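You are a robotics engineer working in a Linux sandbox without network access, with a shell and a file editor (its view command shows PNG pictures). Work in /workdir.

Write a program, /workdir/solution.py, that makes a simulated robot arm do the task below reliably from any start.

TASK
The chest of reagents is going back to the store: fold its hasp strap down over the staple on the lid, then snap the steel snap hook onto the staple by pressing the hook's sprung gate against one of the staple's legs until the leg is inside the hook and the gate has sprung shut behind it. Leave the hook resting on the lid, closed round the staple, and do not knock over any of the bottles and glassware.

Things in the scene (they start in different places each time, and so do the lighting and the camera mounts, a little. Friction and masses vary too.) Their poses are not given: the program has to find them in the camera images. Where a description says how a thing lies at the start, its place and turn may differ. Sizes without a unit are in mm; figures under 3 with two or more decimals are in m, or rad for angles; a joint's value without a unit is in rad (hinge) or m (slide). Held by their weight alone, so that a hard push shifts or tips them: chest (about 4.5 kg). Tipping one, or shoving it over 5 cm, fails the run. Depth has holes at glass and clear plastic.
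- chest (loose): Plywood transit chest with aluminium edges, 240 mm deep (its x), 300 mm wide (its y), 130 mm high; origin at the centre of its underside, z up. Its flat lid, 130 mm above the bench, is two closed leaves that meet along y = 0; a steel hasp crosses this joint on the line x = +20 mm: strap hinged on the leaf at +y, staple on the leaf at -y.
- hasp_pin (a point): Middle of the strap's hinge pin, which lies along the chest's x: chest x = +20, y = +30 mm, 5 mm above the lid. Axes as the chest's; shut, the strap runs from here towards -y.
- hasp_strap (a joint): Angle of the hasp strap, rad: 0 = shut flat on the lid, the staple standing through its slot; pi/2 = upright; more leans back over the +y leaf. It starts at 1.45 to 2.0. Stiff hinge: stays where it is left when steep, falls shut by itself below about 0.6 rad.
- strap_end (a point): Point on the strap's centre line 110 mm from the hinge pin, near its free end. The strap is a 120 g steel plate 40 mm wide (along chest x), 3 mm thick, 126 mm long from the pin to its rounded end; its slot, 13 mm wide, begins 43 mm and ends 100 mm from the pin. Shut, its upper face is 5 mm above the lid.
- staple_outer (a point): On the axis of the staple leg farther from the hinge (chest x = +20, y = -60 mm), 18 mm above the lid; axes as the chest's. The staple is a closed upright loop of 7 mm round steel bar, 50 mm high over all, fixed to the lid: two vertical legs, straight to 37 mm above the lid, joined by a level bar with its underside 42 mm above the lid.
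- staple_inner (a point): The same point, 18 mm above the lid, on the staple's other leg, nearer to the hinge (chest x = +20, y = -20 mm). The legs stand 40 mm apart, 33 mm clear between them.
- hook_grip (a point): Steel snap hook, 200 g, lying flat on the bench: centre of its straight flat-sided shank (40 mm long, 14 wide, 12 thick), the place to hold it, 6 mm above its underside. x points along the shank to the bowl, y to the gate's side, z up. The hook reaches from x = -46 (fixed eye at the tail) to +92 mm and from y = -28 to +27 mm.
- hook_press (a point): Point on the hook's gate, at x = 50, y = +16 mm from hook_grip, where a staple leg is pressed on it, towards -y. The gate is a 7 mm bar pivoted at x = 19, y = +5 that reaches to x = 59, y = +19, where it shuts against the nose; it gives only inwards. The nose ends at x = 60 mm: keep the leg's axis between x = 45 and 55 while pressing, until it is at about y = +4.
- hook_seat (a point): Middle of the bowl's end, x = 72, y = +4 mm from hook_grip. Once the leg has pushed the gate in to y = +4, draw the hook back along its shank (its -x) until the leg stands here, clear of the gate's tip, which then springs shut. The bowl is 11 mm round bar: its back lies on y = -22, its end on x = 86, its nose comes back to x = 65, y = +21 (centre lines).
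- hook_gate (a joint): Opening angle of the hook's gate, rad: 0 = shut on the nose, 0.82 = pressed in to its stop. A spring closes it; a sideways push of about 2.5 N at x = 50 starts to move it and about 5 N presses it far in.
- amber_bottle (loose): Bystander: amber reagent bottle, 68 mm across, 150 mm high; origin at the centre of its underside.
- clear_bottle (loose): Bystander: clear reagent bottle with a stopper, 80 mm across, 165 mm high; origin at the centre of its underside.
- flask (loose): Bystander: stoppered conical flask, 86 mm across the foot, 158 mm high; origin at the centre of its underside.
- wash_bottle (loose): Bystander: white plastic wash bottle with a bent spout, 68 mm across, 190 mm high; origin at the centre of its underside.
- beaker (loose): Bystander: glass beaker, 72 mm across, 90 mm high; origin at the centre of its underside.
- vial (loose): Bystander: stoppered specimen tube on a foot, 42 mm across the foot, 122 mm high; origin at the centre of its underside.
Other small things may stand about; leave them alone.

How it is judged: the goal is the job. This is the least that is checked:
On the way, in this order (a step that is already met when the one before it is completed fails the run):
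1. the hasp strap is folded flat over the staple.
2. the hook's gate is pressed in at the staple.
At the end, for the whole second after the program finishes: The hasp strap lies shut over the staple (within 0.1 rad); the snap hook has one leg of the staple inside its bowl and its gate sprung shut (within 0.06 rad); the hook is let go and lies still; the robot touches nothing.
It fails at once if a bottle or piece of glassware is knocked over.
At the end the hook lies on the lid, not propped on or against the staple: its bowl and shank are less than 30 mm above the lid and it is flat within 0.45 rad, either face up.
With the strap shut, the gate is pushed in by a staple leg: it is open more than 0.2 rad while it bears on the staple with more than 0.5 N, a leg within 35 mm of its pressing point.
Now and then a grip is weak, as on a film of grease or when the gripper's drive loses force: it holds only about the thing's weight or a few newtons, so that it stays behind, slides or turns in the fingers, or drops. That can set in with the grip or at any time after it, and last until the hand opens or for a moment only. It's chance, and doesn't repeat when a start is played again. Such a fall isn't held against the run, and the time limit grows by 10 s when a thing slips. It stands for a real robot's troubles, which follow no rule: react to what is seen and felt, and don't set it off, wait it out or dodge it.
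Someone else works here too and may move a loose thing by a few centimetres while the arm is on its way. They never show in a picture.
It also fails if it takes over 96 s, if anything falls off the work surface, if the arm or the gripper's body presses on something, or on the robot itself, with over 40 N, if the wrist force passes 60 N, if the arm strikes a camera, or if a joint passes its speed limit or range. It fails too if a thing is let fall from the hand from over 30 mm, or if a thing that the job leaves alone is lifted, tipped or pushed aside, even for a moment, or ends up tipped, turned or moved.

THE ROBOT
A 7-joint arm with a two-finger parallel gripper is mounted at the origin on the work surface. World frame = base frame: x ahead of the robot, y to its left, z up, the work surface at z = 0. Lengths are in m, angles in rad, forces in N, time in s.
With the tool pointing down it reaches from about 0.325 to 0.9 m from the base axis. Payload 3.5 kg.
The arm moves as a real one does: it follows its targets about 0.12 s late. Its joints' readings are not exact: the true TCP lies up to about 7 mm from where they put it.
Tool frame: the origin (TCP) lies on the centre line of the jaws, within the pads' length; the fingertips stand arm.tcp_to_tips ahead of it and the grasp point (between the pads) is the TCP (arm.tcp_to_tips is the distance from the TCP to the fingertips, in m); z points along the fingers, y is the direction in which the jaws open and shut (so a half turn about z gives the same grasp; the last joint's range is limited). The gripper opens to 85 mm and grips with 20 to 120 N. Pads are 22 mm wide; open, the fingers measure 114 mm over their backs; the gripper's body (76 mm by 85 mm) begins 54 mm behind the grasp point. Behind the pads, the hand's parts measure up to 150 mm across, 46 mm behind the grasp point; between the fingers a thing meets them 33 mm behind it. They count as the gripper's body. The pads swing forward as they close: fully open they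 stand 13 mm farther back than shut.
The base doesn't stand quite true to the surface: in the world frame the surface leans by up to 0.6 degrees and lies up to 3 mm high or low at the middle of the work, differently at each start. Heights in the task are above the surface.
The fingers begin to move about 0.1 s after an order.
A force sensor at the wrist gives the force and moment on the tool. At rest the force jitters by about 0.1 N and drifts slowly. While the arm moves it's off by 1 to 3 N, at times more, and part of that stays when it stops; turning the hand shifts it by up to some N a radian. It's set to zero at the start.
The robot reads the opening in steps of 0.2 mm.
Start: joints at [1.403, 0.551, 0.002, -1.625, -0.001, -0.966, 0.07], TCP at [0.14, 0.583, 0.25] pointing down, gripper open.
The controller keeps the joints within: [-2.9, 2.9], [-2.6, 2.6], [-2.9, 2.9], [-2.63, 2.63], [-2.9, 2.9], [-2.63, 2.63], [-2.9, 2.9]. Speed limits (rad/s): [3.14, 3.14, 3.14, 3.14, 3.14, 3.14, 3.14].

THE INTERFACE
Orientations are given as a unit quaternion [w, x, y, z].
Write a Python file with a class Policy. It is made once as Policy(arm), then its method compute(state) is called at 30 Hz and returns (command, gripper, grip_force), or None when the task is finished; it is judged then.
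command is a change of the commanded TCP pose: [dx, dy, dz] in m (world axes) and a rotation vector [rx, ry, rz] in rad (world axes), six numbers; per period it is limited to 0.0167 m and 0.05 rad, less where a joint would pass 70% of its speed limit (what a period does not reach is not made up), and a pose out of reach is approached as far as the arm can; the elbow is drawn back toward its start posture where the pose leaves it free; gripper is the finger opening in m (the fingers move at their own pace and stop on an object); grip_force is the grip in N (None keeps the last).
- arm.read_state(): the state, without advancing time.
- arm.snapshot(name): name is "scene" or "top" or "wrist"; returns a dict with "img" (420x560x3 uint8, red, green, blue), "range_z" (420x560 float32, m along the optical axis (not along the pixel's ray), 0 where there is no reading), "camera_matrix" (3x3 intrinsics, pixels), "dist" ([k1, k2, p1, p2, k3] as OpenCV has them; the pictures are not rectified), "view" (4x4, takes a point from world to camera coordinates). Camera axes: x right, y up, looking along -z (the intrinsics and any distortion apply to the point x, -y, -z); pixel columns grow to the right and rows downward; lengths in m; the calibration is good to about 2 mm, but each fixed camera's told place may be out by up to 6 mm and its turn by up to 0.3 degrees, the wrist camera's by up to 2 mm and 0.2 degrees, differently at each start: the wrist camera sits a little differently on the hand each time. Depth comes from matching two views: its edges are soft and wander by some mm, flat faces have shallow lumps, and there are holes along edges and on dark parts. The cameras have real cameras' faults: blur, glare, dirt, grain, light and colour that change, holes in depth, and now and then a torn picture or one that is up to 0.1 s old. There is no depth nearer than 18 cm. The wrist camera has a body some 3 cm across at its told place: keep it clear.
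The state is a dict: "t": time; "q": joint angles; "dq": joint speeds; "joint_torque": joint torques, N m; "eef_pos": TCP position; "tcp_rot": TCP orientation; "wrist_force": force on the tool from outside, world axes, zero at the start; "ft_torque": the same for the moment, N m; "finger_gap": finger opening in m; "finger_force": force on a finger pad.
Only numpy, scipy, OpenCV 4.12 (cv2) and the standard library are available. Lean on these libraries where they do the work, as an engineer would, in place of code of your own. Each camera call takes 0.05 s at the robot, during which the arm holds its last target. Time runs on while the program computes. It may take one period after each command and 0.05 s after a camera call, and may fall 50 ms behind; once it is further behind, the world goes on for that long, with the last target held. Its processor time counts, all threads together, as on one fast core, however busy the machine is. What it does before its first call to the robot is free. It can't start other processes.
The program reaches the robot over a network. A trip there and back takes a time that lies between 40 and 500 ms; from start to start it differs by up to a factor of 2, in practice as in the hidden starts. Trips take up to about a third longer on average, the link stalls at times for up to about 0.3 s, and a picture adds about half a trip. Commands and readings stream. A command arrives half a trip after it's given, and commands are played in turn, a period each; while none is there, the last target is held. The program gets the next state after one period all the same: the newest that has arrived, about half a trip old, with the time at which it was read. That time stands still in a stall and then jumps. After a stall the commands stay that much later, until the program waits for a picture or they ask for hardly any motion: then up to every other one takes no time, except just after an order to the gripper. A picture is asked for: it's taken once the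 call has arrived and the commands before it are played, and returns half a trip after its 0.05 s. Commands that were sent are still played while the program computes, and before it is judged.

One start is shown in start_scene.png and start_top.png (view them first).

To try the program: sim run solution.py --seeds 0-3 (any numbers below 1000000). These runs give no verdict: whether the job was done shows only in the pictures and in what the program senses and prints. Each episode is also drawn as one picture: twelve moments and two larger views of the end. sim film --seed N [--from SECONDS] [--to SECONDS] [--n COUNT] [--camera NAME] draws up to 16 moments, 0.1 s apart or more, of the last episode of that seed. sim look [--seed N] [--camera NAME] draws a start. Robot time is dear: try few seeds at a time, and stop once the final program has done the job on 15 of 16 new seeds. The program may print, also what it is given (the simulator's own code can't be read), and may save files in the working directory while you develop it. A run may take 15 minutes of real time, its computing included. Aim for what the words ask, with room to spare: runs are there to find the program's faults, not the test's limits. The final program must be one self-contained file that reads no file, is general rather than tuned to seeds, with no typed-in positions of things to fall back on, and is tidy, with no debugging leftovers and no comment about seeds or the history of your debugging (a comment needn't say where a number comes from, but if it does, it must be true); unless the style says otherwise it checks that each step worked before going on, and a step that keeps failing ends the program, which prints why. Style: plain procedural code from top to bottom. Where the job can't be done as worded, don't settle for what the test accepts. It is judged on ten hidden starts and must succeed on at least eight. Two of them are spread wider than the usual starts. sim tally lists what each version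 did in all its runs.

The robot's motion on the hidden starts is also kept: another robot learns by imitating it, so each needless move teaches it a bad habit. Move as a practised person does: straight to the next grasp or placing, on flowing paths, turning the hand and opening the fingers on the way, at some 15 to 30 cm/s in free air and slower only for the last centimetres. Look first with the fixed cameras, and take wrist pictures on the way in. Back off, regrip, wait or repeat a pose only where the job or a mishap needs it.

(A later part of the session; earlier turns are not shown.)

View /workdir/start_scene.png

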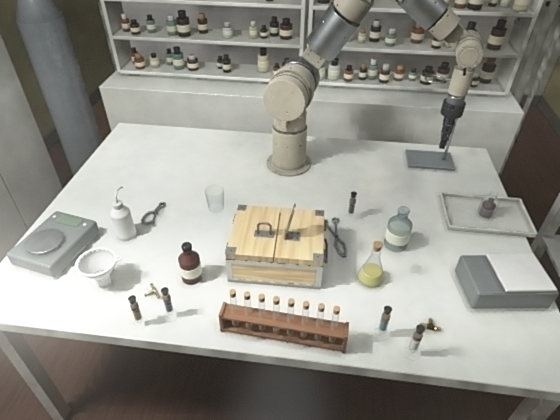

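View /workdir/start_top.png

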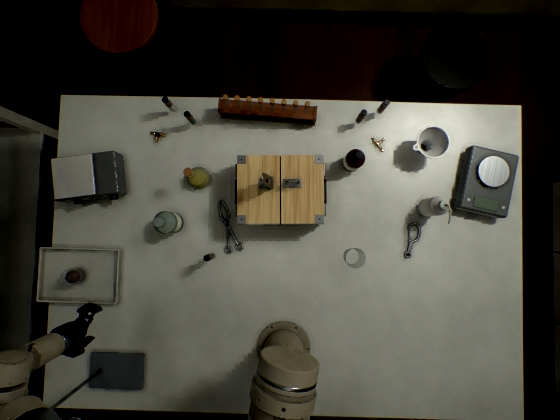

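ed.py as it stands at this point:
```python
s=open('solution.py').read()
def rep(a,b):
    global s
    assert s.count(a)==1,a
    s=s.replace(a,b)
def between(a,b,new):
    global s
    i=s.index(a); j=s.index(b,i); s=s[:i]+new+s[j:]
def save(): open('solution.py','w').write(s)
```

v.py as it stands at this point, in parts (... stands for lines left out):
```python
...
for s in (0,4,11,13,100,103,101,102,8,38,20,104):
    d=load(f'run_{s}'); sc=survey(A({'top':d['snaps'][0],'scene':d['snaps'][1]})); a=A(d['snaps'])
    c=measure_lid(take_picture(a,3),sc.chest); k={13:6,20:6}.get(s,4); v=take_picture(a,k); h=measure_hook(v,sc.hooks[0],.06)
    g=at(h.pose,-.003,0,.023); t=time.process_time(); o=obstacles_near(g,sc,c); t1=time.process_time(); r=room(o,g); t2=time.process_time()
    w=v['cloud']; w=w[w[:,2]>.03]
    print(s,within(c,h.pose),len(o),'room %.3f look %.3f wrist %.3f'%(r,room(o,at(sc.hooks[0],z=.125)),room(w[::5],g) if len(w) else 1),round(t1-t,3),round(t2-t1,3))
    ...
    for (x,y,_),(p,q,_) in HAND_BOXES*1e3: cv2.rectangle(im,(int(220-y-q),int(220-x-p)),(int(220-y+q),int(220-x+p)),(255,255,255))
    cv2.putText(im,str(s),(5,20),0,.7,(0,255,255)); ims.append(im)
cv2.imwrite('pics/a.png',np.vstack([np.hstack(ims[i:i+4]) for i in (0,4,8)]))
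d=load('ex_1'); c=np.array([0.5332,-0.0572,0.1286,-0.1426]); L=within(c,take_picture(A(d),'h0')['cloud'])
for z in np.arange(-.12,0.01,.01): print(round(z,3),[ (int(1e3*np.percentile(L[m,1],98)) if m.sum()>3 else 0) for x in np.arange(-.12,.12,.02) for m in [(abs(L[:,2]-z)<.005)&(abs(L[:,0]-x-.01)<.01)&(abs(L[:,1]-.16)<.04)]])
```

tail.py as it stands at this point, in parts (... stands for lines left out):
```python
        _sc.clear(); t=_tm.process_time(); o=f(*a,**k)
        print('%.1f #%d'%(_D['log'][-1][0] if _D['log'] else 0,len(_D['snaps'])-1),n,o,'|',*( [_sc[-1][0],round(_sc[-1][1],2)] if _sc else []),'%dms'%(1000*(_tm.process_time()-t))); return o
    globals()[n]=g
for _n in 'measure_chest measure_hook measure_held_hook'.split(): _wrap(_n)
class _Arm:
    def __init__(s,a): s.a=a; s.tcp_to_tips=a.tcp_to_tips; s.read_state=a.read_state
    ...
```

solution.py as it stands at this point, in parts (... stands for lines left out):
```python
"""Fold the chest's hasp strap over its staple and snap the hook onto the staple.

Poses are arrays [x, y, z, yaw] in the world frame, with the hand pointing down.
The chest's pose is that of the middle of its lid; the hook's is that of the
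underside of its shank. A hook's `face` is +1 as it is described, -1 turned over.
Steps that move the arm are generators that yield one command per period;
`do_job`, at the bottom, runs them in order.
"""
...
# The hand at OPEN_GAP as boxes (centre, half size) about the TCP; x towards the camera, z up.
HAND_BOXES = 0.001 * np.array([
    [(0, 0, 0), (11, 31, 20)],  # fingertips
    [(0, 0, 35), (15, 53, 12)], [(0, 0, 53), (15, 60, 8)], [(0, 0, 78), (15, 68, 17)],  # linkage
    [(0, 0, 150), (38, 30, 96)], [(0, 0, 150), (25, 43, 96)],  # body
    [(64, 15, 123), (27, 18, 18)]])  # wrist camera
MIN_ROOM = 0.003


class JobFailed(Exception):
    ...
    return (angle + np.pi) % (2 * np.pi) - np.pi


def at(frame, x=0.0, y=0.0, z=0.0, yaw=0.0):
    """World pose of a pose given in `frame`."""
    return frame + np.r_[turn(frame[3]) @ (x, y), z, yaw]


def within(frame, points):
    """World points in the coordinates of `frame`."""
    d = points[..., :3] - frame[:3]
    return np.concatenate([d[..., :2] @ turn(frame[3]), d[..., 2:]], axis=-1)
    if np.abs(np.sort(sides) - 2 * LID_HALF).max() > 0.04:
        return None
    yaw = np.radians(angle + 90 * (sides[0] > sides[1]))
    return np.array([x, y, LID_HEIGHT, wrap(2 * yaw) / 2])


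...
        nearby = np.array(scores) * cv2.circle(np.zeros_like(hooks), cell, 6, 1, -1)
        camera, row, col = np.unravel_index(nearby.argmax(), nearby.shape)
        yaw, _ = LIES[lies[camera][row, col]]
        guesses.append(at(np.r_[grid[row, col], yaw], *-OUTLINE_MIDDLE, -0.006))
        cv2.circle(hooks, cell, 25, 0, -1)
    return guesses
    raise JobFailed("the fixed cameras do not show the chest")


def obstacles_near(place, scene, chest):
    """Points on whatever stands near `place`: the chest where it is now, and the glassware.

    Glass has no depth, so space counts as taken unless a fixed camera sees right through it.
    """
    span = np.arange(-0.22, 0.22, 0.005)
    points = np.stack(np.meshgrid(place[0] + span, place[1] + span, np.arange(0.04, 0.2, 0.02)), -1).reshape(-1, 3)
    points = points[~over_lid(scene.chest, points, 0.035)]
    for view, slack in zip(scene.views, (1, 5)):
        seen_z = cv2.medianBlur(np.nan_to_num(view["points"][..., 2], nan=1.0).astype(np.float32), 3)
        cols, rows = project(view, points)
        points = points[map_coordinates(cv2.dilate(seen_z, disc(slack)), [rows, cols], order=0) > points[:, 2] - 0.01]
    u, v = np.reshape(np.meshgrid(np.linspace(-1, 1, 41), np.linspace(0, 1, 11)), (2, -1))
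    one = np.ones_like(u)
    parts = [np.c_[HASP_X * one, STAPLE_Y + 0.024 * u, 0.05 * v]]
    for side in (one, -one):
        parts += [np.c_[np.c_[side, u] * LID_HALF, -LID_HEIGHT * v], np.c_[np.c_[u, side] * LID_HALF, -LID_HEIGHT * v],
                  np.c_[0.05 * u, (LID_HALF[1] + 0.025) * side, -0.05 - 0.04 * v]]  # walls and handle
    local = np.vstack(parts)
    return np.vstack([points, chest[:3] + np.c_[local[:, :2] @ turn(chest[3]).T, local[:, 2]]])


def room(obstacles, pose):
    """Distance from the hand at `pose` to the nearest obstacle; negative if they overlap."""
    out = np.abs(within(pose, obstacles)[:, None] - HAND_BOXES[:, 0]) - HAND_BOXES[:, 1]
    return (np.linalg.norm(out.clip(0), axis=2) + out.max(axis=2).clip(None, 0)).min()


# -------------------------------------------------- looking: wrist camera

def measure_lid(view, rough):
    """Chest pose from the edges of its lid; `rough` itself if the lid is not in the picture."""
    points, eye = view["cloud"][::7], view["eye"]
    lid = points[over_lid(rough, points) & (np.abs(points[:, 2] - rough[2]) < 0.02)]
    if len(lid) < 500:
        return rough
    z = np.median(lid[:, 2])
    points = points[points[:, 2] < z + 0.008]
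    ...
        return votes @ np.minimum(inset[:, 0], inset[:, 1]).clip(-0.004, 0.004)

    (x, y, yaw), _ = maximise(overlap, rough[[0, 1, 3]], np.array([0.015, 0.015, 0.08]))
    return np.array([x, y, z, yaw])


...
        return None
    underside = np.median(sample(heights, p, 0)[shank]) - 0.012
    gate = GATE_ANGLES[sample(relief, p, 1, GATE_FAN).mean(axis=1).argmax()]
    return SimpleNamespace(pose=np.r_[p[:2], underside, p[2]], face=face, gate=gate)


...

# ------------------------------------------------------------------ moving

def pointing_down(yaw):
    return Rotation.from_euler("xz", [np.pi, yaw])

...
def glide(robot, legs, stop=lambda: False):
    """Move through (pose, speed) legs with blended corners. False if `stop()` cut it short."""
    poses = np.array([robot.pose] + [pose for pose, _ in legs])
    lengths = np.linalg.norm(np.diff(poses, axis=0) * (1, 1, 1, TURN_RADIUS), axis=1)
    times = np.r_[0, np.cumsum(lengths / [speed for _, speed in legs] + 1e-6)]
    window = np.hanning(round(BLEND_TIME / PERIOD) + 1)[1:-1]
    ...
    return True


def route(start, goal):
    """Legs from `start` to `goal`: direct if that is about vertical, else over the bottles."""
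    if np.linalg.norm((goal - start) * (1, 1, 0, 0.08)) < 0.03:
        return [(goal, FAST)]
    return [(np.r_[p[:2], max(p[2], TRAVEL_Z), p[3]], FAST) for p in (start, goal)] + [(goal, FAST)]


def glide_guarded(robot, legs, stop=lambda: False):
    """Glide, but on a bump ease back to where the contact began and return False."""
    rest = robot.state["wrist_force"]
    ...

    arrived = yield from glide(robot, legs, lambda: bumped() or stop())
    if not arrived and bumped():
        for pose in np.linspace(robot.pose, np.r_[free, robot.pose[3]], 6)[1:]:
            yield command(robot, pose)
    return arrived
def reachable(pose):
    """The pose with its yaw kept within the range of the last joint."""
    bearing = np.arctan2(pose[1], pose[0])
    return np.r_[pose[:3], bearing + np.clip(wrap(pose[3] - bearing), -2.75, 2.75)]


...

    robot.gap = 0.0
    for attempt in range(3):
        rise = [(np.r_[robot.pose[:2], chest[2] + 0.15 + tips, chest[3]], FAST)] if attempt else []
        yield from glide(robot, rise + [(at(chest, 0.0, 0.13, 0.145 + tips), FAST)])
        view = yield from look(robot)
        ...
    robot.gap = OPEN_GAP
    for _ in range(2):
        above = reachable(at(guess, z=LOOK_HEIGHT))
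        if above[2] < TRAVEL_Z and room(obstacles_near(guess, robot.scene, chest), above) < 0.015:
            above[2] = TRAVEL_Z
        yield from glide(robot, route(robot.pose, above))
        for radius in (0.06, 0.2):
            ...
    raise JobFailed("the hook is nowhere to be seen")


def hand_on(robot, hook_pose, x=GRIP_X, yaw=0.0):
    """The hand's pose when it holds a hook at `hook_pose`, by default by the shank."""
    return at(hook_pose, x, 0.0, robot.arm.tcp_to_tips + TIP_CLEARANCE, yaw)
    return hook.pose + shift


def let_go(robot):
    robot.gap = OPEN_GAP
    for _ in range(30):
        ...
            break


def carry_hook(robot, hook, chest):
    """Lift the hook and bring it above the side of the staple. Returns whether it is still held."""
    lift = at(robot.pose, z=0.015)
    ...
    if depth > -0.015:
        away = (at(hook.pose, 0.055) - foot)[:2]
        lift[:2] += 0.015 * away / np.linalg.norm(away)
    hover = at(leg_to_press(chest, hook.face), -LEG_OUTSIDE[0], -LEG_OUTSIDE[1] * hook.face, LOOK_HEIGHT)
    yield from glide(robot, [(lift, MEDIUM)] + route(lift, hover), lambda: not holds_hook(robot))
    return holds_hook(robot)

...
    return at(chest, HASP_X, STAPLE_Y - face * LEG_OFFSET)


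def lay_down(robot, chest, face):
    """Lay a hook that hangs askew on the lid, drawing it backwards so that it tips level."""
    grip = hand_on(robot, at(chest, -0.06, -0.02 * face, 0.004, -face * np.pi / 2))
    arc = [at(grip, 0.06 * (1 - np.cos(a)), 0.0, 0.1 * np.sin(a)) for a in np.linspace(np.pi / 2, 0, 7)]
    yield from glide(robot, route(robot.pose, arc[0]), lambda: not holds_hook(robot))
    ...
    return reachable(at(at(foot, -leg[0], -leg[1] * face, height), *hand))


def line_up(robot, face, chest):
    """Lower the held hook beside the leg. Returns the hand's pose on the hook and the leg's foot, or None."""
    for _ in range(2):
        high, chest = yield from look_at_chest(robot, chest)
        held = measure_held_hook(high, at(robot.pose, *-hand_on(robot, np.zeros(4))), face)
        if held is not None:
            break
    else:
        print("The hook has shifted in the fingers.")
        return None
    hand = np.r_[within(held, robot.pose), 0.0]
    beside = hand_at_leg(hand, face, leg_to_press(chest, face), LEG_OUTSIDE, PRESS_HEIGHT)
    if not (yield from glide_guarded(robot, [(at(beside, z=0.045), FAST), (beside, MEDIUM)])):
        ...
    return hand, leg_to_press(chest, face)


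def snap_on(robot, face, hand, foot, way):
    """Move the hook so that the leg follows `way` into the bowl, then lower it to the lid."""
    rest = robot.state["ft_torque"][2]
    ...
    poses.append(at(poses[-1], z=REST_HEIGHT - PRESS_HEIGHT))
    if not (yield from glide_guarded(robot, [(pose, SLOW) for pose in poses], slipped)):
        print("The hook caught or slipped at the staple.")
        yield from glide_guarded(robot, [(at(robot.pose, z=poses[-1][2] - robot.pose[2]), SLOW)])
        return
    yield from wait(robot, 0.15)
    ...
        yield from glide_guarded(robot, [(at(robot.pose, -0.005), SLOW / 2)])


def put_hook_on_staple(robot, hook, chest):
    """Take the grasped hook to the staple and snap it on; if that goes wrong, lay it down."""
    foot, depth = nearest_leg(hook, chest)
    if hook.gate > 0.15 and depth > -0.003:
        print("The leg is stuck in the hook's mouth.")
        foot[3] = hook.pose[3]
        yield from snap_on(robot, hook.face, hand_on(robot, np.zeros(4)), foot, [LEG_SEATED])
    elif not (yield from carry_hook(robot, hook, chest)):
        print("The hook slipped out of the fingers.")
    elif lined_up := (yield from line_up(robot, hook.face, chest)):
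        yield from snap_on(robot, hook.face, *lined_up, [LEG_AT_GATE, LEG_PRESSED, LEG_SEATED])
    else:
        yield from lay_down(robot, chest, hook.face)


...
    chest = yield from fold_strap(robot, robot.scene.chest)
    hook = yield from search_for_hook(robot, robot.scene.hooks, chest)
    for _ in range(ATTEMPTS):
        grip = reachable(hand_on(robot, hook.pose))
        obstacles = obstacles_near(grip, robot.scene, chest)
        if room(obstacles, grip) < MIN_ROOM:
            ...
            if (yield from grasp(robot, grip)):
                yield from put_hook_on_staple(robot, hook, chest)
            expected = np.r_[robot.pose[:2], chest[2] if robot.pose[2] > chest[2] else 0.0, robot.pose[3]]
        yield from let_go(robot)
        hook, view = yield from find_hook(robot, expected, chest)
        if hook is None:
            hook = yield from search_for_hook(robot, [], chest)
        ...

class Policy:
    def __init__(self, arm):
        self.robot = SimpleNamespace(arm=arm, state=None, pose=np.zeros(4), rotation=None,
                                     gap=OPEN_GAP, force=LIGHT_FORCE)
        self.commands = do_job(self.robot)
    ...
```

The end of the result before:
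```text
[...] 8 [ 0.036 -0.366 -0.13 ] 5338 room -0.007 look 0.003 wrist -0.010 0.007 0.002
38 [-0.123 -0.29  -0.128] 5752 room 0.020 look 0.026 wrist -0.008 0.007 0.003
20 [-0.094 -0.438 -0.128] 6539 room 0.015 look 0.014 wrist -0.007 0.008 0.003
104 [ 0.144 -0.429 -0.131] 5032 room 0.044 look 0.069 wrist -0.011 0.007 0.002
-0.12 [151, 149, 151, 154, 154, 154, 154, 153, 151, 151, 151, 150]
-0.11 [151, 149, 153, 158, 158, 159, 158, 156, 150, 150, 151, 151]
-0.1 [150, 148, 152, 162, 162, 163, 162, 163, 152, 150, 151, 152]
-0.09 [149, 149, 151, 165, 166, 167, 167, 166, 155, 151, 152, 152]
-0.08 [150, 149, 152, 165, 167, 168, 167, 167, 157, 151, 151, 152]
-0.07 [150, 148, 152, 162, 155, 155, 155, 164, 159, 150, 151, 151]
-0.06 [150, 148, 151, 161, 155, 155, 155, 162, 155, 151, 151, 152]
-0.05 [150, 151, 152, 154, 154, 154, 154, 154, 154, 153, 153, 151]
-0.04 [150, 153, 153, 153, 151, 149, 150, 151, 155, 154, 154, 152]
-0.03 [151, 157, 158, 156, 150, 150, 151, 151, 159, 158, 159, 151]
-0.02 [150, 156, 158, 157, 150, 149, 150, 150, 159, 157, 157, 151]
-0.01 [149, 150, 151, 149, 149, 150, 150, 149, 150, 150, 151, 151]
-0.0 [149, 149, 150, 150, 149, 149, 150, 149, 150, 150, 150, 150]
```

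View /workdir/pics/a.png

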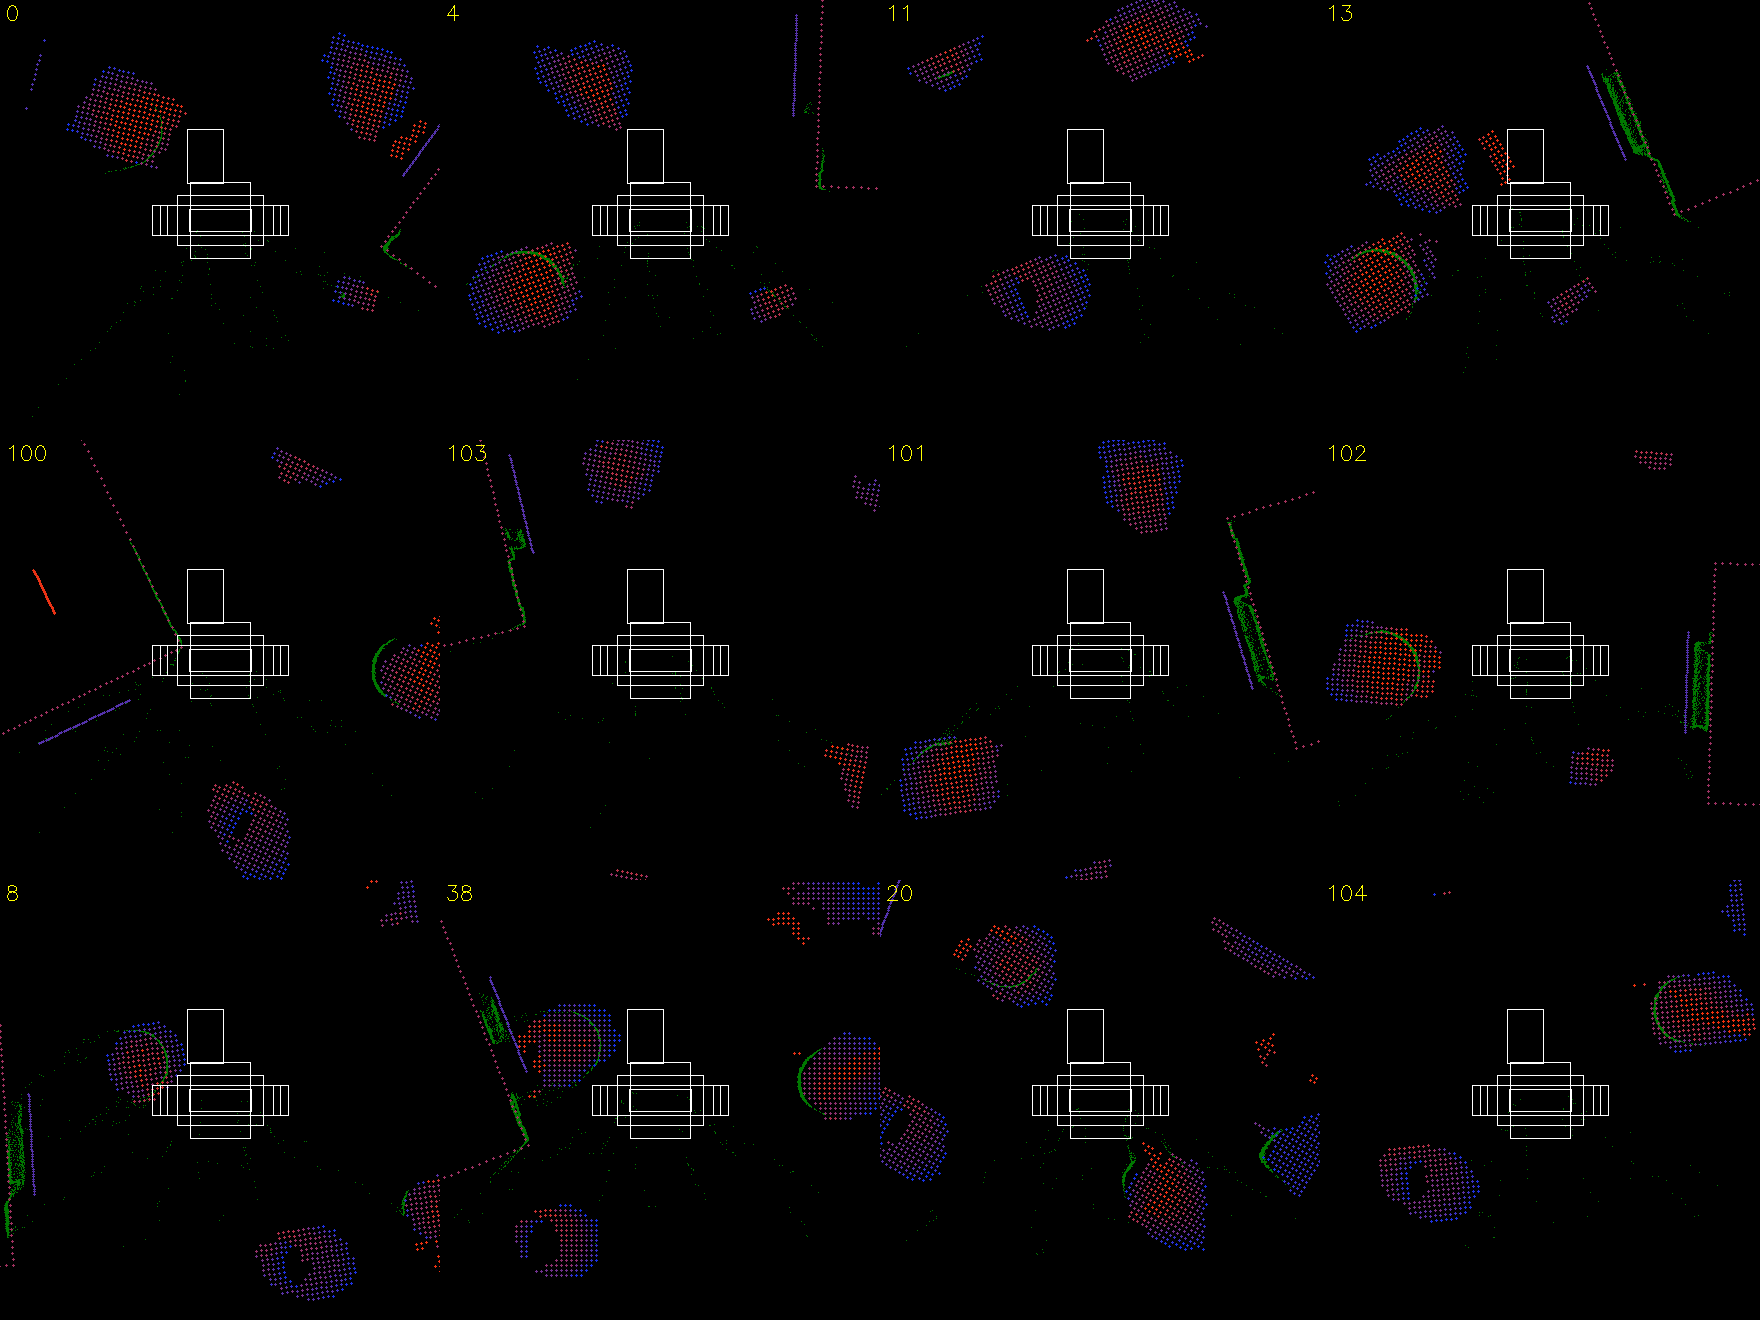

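```bash
cd /workdir; python3 - <<'E'
from ed import *
import ed
rep("""Poses are arrays [x, y, z, yaw] in the world frame, with the hand pointing down.
The chest's pose is that of the middle of its lid; the hook's is that of the
underside of its shank. A hook's `face` is +1 as it is described, -1 turned over.
""","""Poses are arrays [x, y, z, yaw, pitch, roll] in the world frame. Pitch and roll are
the hand's lean away from pointing down, and zero for everything else. The chest's
pose is that of the middle of its lid; the hook's is that of the underside of its
shank. A hook's `face` is +1 with its gate on its left, -1 turned over.
""")
between("def at(frame","def within",'''def make_pose(x=0.0, y=0.0, z=0.0, yaw=0.0, pitch=0.0, roll=0.0):
    return np.array([x, y, z, yaw, pitch, roll], float)


def at(frame, x=0.0, y=0.0, z=0.0, yaw=0.0, pitch=0.0, roll=0.0):
    """World pose of a pose given in the level axes of `frame`."""
    return frame + make_pose(*turn(frame[3]) @ (x, y), z, yaw, pitch, roll)


def at_height(pose, z):
    return at(pose, z=z - pose[2])


''')
rep("World points in the coordinates of `frame`.","World points in the level axes of `frame`.")
rep("np.array([x, y, LID_HEIGHT, wrap(2 * yaw) / 2])","make_pose(x, y, LID_HEIGHT, wrap(2 * yaw) / 2)")
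rep("np.r_[grid[row, col], yaw]","make_pose(*grid[row, col], yaw)")
rep("np.array([x, y, z, yaw])","make_pose(x, y, z, yaw)")
rep("np.r_[p[:2], underside, p[2]]","make_pose(p[0], p[1], underside, p[2])")
rep("MIN_ROOM = 0.003\n","""MIN_ROOM, AMPLE_ROOM = 0.003, 0.012
LEANS = [(0.0, 0.0)] + [(side * pitch, side * roll) for side in (-1, 1)
                        for pitch, roll in ((0.15, 0), (0.3, 0), (0.45, 0), (0, 0.1), (0, 0.18))]
""")
rep("[(0, 0, 35), (15, 53, 12)], [(0, 0, 53), (15, 60, 8)], [(0, 0, 78), (15, 68, 17)],  # linkage","[(0, 0, 35), (15, 53, 12)], [(0, 0, 53), (15, 60, 8)], [(0, 0, 78), (15, 68, 17)],  # outer links\n    [(0, 0, 50), (20, 30, 30)],  # inner links")
between("def obstacles_near","# -------------------------------------------------- looking: wrist",'''def obstacles_near(place, scene, chest):
    """Points on what stands near `place`: the `firm` ones, and `doubtful` ones such as a spout.

    Glass has no depth, so space counts as taken unless a fixed camera sees right through it,
    and as firmly taken if it is so all the way down to the bench.
    """
    span = np.arange(-0.22, 0.22, 0.005)
    grid = np.stack(np.meshgrid(place[0] + span, place[1] + span, np.arange(0.04, 0.2, 0.015)), -1)
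    taken = ~over_lid(scene.chest, grid, 0.03)
    for view, slack in zip(scene.views, (1, 5)):
        seen_z = cv2.medianBlur(np.nan_to_num(view["points"][..., 2], nan=1.0).astype(np.float32), 3)
        cols, rows = project(view, grid)
        taken &= map_coordinates(cv2.dilate(seen_z, disc(slack)), [rows, cols], order=0) > grid[..., 2] - 0.005
    standing = np.logical_and.accumulate(taken, axis=2)
    u, v = np.reshape(np.meshgrid(np.linspace(-1, 1, 41), np.linspace(0, 1, 11)), (2, -1))
    one = np.ones_like(u)
    parts = [np.c_[HASP_X * one, STAPLE_Y + 0.024 * u, 0.05 * v]]  # staple
    for side in (one, -one):
        parts += [np.c_[wall * LID_HALF, -LID_HEIGHT * v] for wall in (np.c_[side, u], np.c_[u, side])]
        parts.append(np.c_[0.06 * u, 0.169 * side, -0.06 - 0.04 * v])  # handle
        parts.append(np.c_[0.10 * u, 0.159 * side, -0.015 - 0.02 * v])  # the leaf's hinges
    local = np.vstack(parts)
    on_chest = chest[:3] + np.c_[local[:, :2] @ turn(chest[3]).T, local[:, 2]]
    overhang = grid[taken & ~standing & (grid[..., 2] > 0.15)]
    return SimpleNamespace(firm=np.vstack([grid[standing], on_chest]), doubtful=overhang - (0, 0, 0.03))


def room(points, pose):
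    """Distance from the hand at `pose` to the nearest of the points; negative if they overlap."""
    local = within(pose, points) @ Rotation.from_euler("YX", pose[4:]).as_matrix()
    local = local[np.hypot(local[:, 0], local[:, 1]) < 0.12]
    out = np.abs(local[:, None] - HAND_BOXES[:, 0]) - HAND_BOXES[:, 1]
    return (np.linalg.norm(out.clip(0), axis=2) + out.max(axis=2).clip(None, 0)).min(initial=0.02)


''')
between("def pointing_down","def wait",'''def tool_rotation(pose):
    return Rotation.from_euler("ZYX", pose[3:] + (0, 0, np.pi))


def adopt_measured_pose(robot):
    """Count further commands from the pose at which the resting arm says it is."""
    robot.state = robot.arm.read_state()
    robot.rotation = Rotation.from_quat(robot.state["tcp_rot"], scalar_first=True)
    angles = robot.rotation.as_euler("ZYX") - (0, 0, np.pi)
    robot.pose = np.r_[robot.state["eef_pos"], robot.pose[3:] + wrap(angles - robot.pose[3:])]


def command(robot, pose):
    rotation = tool_rotation(pose)
    change = np.r_[pose[:3] - robot.pose[:3], (rotation * robot.rotation.inv()).as_rotvec()]
    robot.pose, robot.rotation = pose, rotation
    return change, robot.gap, robot.force


''')
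rep("* (1, 1, 1, TURN_RADIUS)","* np.repeat([1, TURN_RADIUS], 3)")
between("def route","def glide_guarded",'''def route(start, goal):
    """Legs from `start` to `goal`: up or down if that is all it takes, else over the bottles."""
    if np.hypot(*(goal - start)[:2]) < 0.03 and abs(goal[3] - start[3]) < 0.3:
        return [(at_height(start, max(start[2], goal[2] - 0.02)), FAST), (goal, FAST)]
    return [(at_height(pose, max(pose[2], TRAVEL_Z)), FAST) for pose in (start, goal)] + [(goal, FAST)]


''')
rep("np.r_[free, robot.pose[3]]","np.r_[free, robot.pose[3:]]")
rep("-2.75, 2.75)]","-2.75, 2.75), pose[4:]]")
rep("np.r_[robot.pose[:2], chest[2] + 0.15 + tips, chest[3]]","at_height(robot.pose, chest[2] + 0.15 + tips)")
rep("room(obstacles_near(guess, robot.scene, chest), above) < 0.015","room(obstacles_near(guess, robot.scene, chest).firm, above) < AMPLE_ROOM")
rep("            above[2] = TRAVEL_Z","            above[2] += 0.07")
between("def hand_on","def let_go",'''def hand_on_hook(robot, x=GRIP_X, yaw=0.0, pitch=0.0, roll=0.0):
    """The hand's pose in the hook's frame when its fingertips, just clear of the bench, are at `x`."""
    tips = robot.arm.tcp_to_tips
    height = TIP_CLEARANCE + tips * np.cos(pitch) + 0.009 * abs(pitch) + 0.016 * abs(roll)
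    return make_pose(x + (height - 0.008) * np.tan(pitch), -(height - 0.008) * np.tan(roll), height, yaw, pitch, roll)


def choose_hold(robot, hook, obstacles):
    """The least leaning hold on the shank that leaves the hand room; None if there is none."""
    def merit(hand):
        grip = reachable(at(hook.pose, *hand))
        space = min(room(obstacles.firm, grip), AMPLE_ROOM)
        if space < MIN_ROOM:
            return -np.inf
        return space + 0.3 * min(room(obstacles.doubtful, grip), 0) - 0.008 * abs(hand[4]) - 0.025 * abs(hand[5])

    hand = max((hand_on_hook(robot, pitch=pitch, roll=roll) for pitch, roll in LEANS), key=merit)
    return hand if np.isfinite(merit(hand)) else None


def grasp(robot, grip):
    """Come down to `grip` and shut the fingers, lightly at first. Returns whether they hold the hook."""
    legs = [(at_height(grip, robot.pose[2] - 0.02), FAST), (at(grip, z=0.055), FAST),
            (at(grip, z=0.014), MEDIUM), (grip, SLOW)]
    if (yield from glide_guarded(robot, legs)):
        robot.gap, robot.force = 0.0, LIGHT_FORCE
        for _ in range(30):
            yield command(robot, robot.pose)
            if holds_hook(robot) and robot.state["finger_force"] > LIGHT_FORCE / 2:
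                robot.force = GRIP_FORCE
                return True
    print("The fingers did not get a firm hold of the hook.")
    return False


def slide_clear(robot, hook, chest, obstacles):
    """Slide a hemmed-in hook, by the end of its bowl, to where its shank is free. Returns its new pose."""
    print("There is no room for the hand at the shank; sliding the hook clear.")
    shank = reachable(at(hook.pose, *hand_on_hook(robot)))
    pinches = [at(at(hook.pose, 0.083, yaw=side * np.pi / 2), *hand_on_hook(robot, 0.0, pitch=pitch))
               for pitch in (0.0, -0.3, 0.3) for side in (1, -1)]
    pinches = [reachable(pose) for pose in pinches if abs(wrap(reachable(pose)[3] - pose[3])) < 0.1]
    pinch = max(pinches, key=lambda pose: min(room(obstacles.firm, pose), AMPLE_ROOM))
    shifts = [make_pose(*turn(angle)[0] * length) for length in (0.025, 0.05) for angle in np.arange(12) * np.pi / 6]

    def merit(shift):
        if over_lid(chest, hook.pose) and not over_lid(chest, at(hook.pose + shift, 0.03), -0.03):
            return -np.inf
        return min(room(obstacles.firm, shank + shift), room(obstacles.firm, pinch + shift), AMPLE_ROOM)

    shift = max(shifts, key=merit)
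    if min(room(obstacles.firm, pinch), merit(shift)) < 0:
        raise JobFailed("the hand cannot get at the hook without striking something")
    robot.gap = OPEN_GAP + 0.004
    yield from glide(robot, route(robot.pose, at_height(pinch, max(robot.pose[2], TRAVEL_Z))))
    if (yield from grasp(robot, pinch)):
        yield from glide_guarded(robot, [(at(pinch, z=0.002), SLOW), (at(pinch + shift, z=0.002), 2 * SLOW)])
    return hook.pose + shift


''')
rep("def hand_on_hook(robot, x=GRIP_X, yaw=0.0, pitch","def hand_on_hook(robot, x=GRIP_X, pitch")
rep("    return make_pose(x + (height - 0.008) * np.tan(pitch), -(height - 0.008) * np.tan(roll), height, yaw, pitch, roll)","    over_hook = height - 0.008\n    return make_pose(x + over_hook * np.tan(pitch), -over_hook * np.tan(roll), height, 0.0, pitch, roll)")
rep("def carry_hook(robot, hook, chest):","def carry_hook(robot, hook, hand, chest):")
rep("    hover = at(leg_to_press(chest, hook.face), -LEG_OUTSIDE[0], -LEG_OUTSIDE[1] * hook.face, LOOK_HEIGHT)\n","    height = 0.102 + 0.09 * max(hand[4], 0.0)  # leaning forward lowers the camera\n    hover = hand_at_leg(hand, hook.face, leg_to_press(chest, hook.face), LEG_OUTSIDE, height)\n")
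rep("def lay_down(robot, chest, face):","def lay_down(robot, face, hand, chest):")
rep("hand_on(robot, at(chest, -0.06, -0.02 * face, 0.004, -face * np.pi / 2))","at(at(chest, -0.06, -0.02 * face, 0.004, -face * np.pi / 2), *hand)")
rep("def line_up(robot, face, chest):","def line_up(robot, face, hand, chest):")
rep("*-hand_on(robot, np.zeros(4))","*-hand")
rep("np.r_[within(held, robot.pose), 0.0]","np.r_[within(held, robot.pose), hand[3:]]")
rep("at(robot.pose, z=poses[-1][2] - robot.pose[2])","at_height(robot.pose, poses[-1][2])")
rep("def put_hook_on_staple(robot, hook, chest):","def put_hook_on_staple(robot, hook, hand, chest):")
rep("hand_on(robot, np.zeros(4)), foot","hand, foot")
rep("carry_hook(robot, hook, chest))","carry_hook(robot, hook, hand, chest))")
rep("line_up(robot, hook.face, chest)","line_up(robot, hook.face, hand, chest)")
rep("lay_down(robot, chest, hook.face)","lay_down(robot, hook.face, hand, chest)")
rep("""lay it down.\"\"\"
""","""lay it down.\"\"\"
    hand = hand * (1, 0, 1, 1, 1, 0)  # once lifted, the shank lies square between the pads
""")
between("        grip = reachable(hand_on(robot, hook.pose))","        yield from let_go(robot)\n        hook, view",'''        obstacles = obstacles_near(hook.pose, robot.scene, chest)
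        hand = choose_hold(robot, hook, obstacles)
        if hand is None:
            expected = yield from slide_clear(robot, hook, chest, obstacles)
        else:
            if (yield from grasp(robot, reachable(at(hook.pose, *hand)))):
                yield from put_hook_on_staple(robot, hook, hand, chest)
            x, y, z, yaw = robot.pose[:4]
            expected = make_pose(x, y, chest[2] if z > chest[2] else 0.0, yaw)
''')
rep("pose=np.zeros(4)","pose=make_pose()")
save()
E
sed -i "s/'measure_chest/'choose_hold measure_chest/" tail.py
python3 - <<'E'
s=open('/workdir/v.py').read()
s=s.replace("o=obstacles_near(g,sc,c);","O=obstacles_near(g,sc,c); o=O.firm;").replace("r=room(o,g);","r=room(o,g); hd=choose_hold(SimpleNamespace(arm=SimpleNamespace(tcp_to_tips=.019)),h,O); print(hd, hd is not None and room(o,at(h.pose,*hd)),end=' ');")
open('/workdir/v.py','w').write(s[:s.index("d=load('ex_1')")])
E
OMP_NUM_THREADS=1 python3 v.py
```

View /workdir/pics/a.png

```text
[-0.003 -0.     0.023  0.     0.     0.   ] 0.02 0 [-0.192  0.298 -0.128] 7311 room 0.020 look 0.020 wrist -0.008 0.015 0.007
[-0.003 -0.     0.023  0.     0.     0.   ] 0.013184850560962193 4 [-0.156  0.305 -0.13 ] 7400 room 0.013 look 0.020 wrist -0.010 0.015 0.007
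[-0.001 -0.     0.024  0.     0.15   0.   ] 0.018711447736973058 11 [-0.177 -0.513 -0.129] 6202 room 0.008 look 0.020 wrist -0.015 0.014 0.007
[-0.003 -0.     0.023  0.     0.     0.   ] 0.018866544505632247 13 [-0.072  0.276 -0.129] 7178 room 0.019 look 0.020 wrist -0.012 0.015 0.011
[-0.011 -0.     0.025  0.    -0.45   0.   ] 0.007325282059996668 100 [ 0.15  -0.175 -0.129] 5797 room -0.011 look 0.015 wrist -0.009 0.014 0.007
[-0.003 -0.     0.023  0.     0.     0.   ] 0.02 103 [-0.18  -0.275 -0.131] 5134 room 0.020 look 0.020 wrist -0.013 0.015 0.003
[-0.003 -0.     0.023  0.     0.     0.   ] 0.02 101 [ 0.024  0.312 -0.132] 7107 room 0.020 look 0.020 wrist -0.008 0.014 0.004
[-0.003 -0.     0.023  0.     0.     0.   ] 0.02 102 [ 0.021  0.322 -0.128] 6104 room 0.020 look 0.020 wrist -0.011 0.014 0.005
[-0.008 -0.     0.025  0.    -0.3    0.   ] 0.011949928515196181 8 [ 0.036 -0.366 -0.13 ] 6267 room -0.003 look 0.003 wrist -0.010 0.014 0.01
[-0.003 -0.     0.023  0.     0.     0.   ] 0.01956734925889585 38 [-0.123 -0.29  -0.128] 6478 room 0.020 look 0.020 wrist -0.014 0.012 0.008
[-0.003 -0.     0.023  0.     0.     0.   ] 0.02 20 [-0.094 -0.438 -0.128] 7356 room 0.020 look 0.020 wrist -0.007 0.013 0.009
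[-0.003 -0.     0.023  0.     0.     0.   ] 0.02 104 [ 0.144 -0.429 -0.131] 5969 room 0.020 look 0.020 wrist -0.011 0.014 0.005
```

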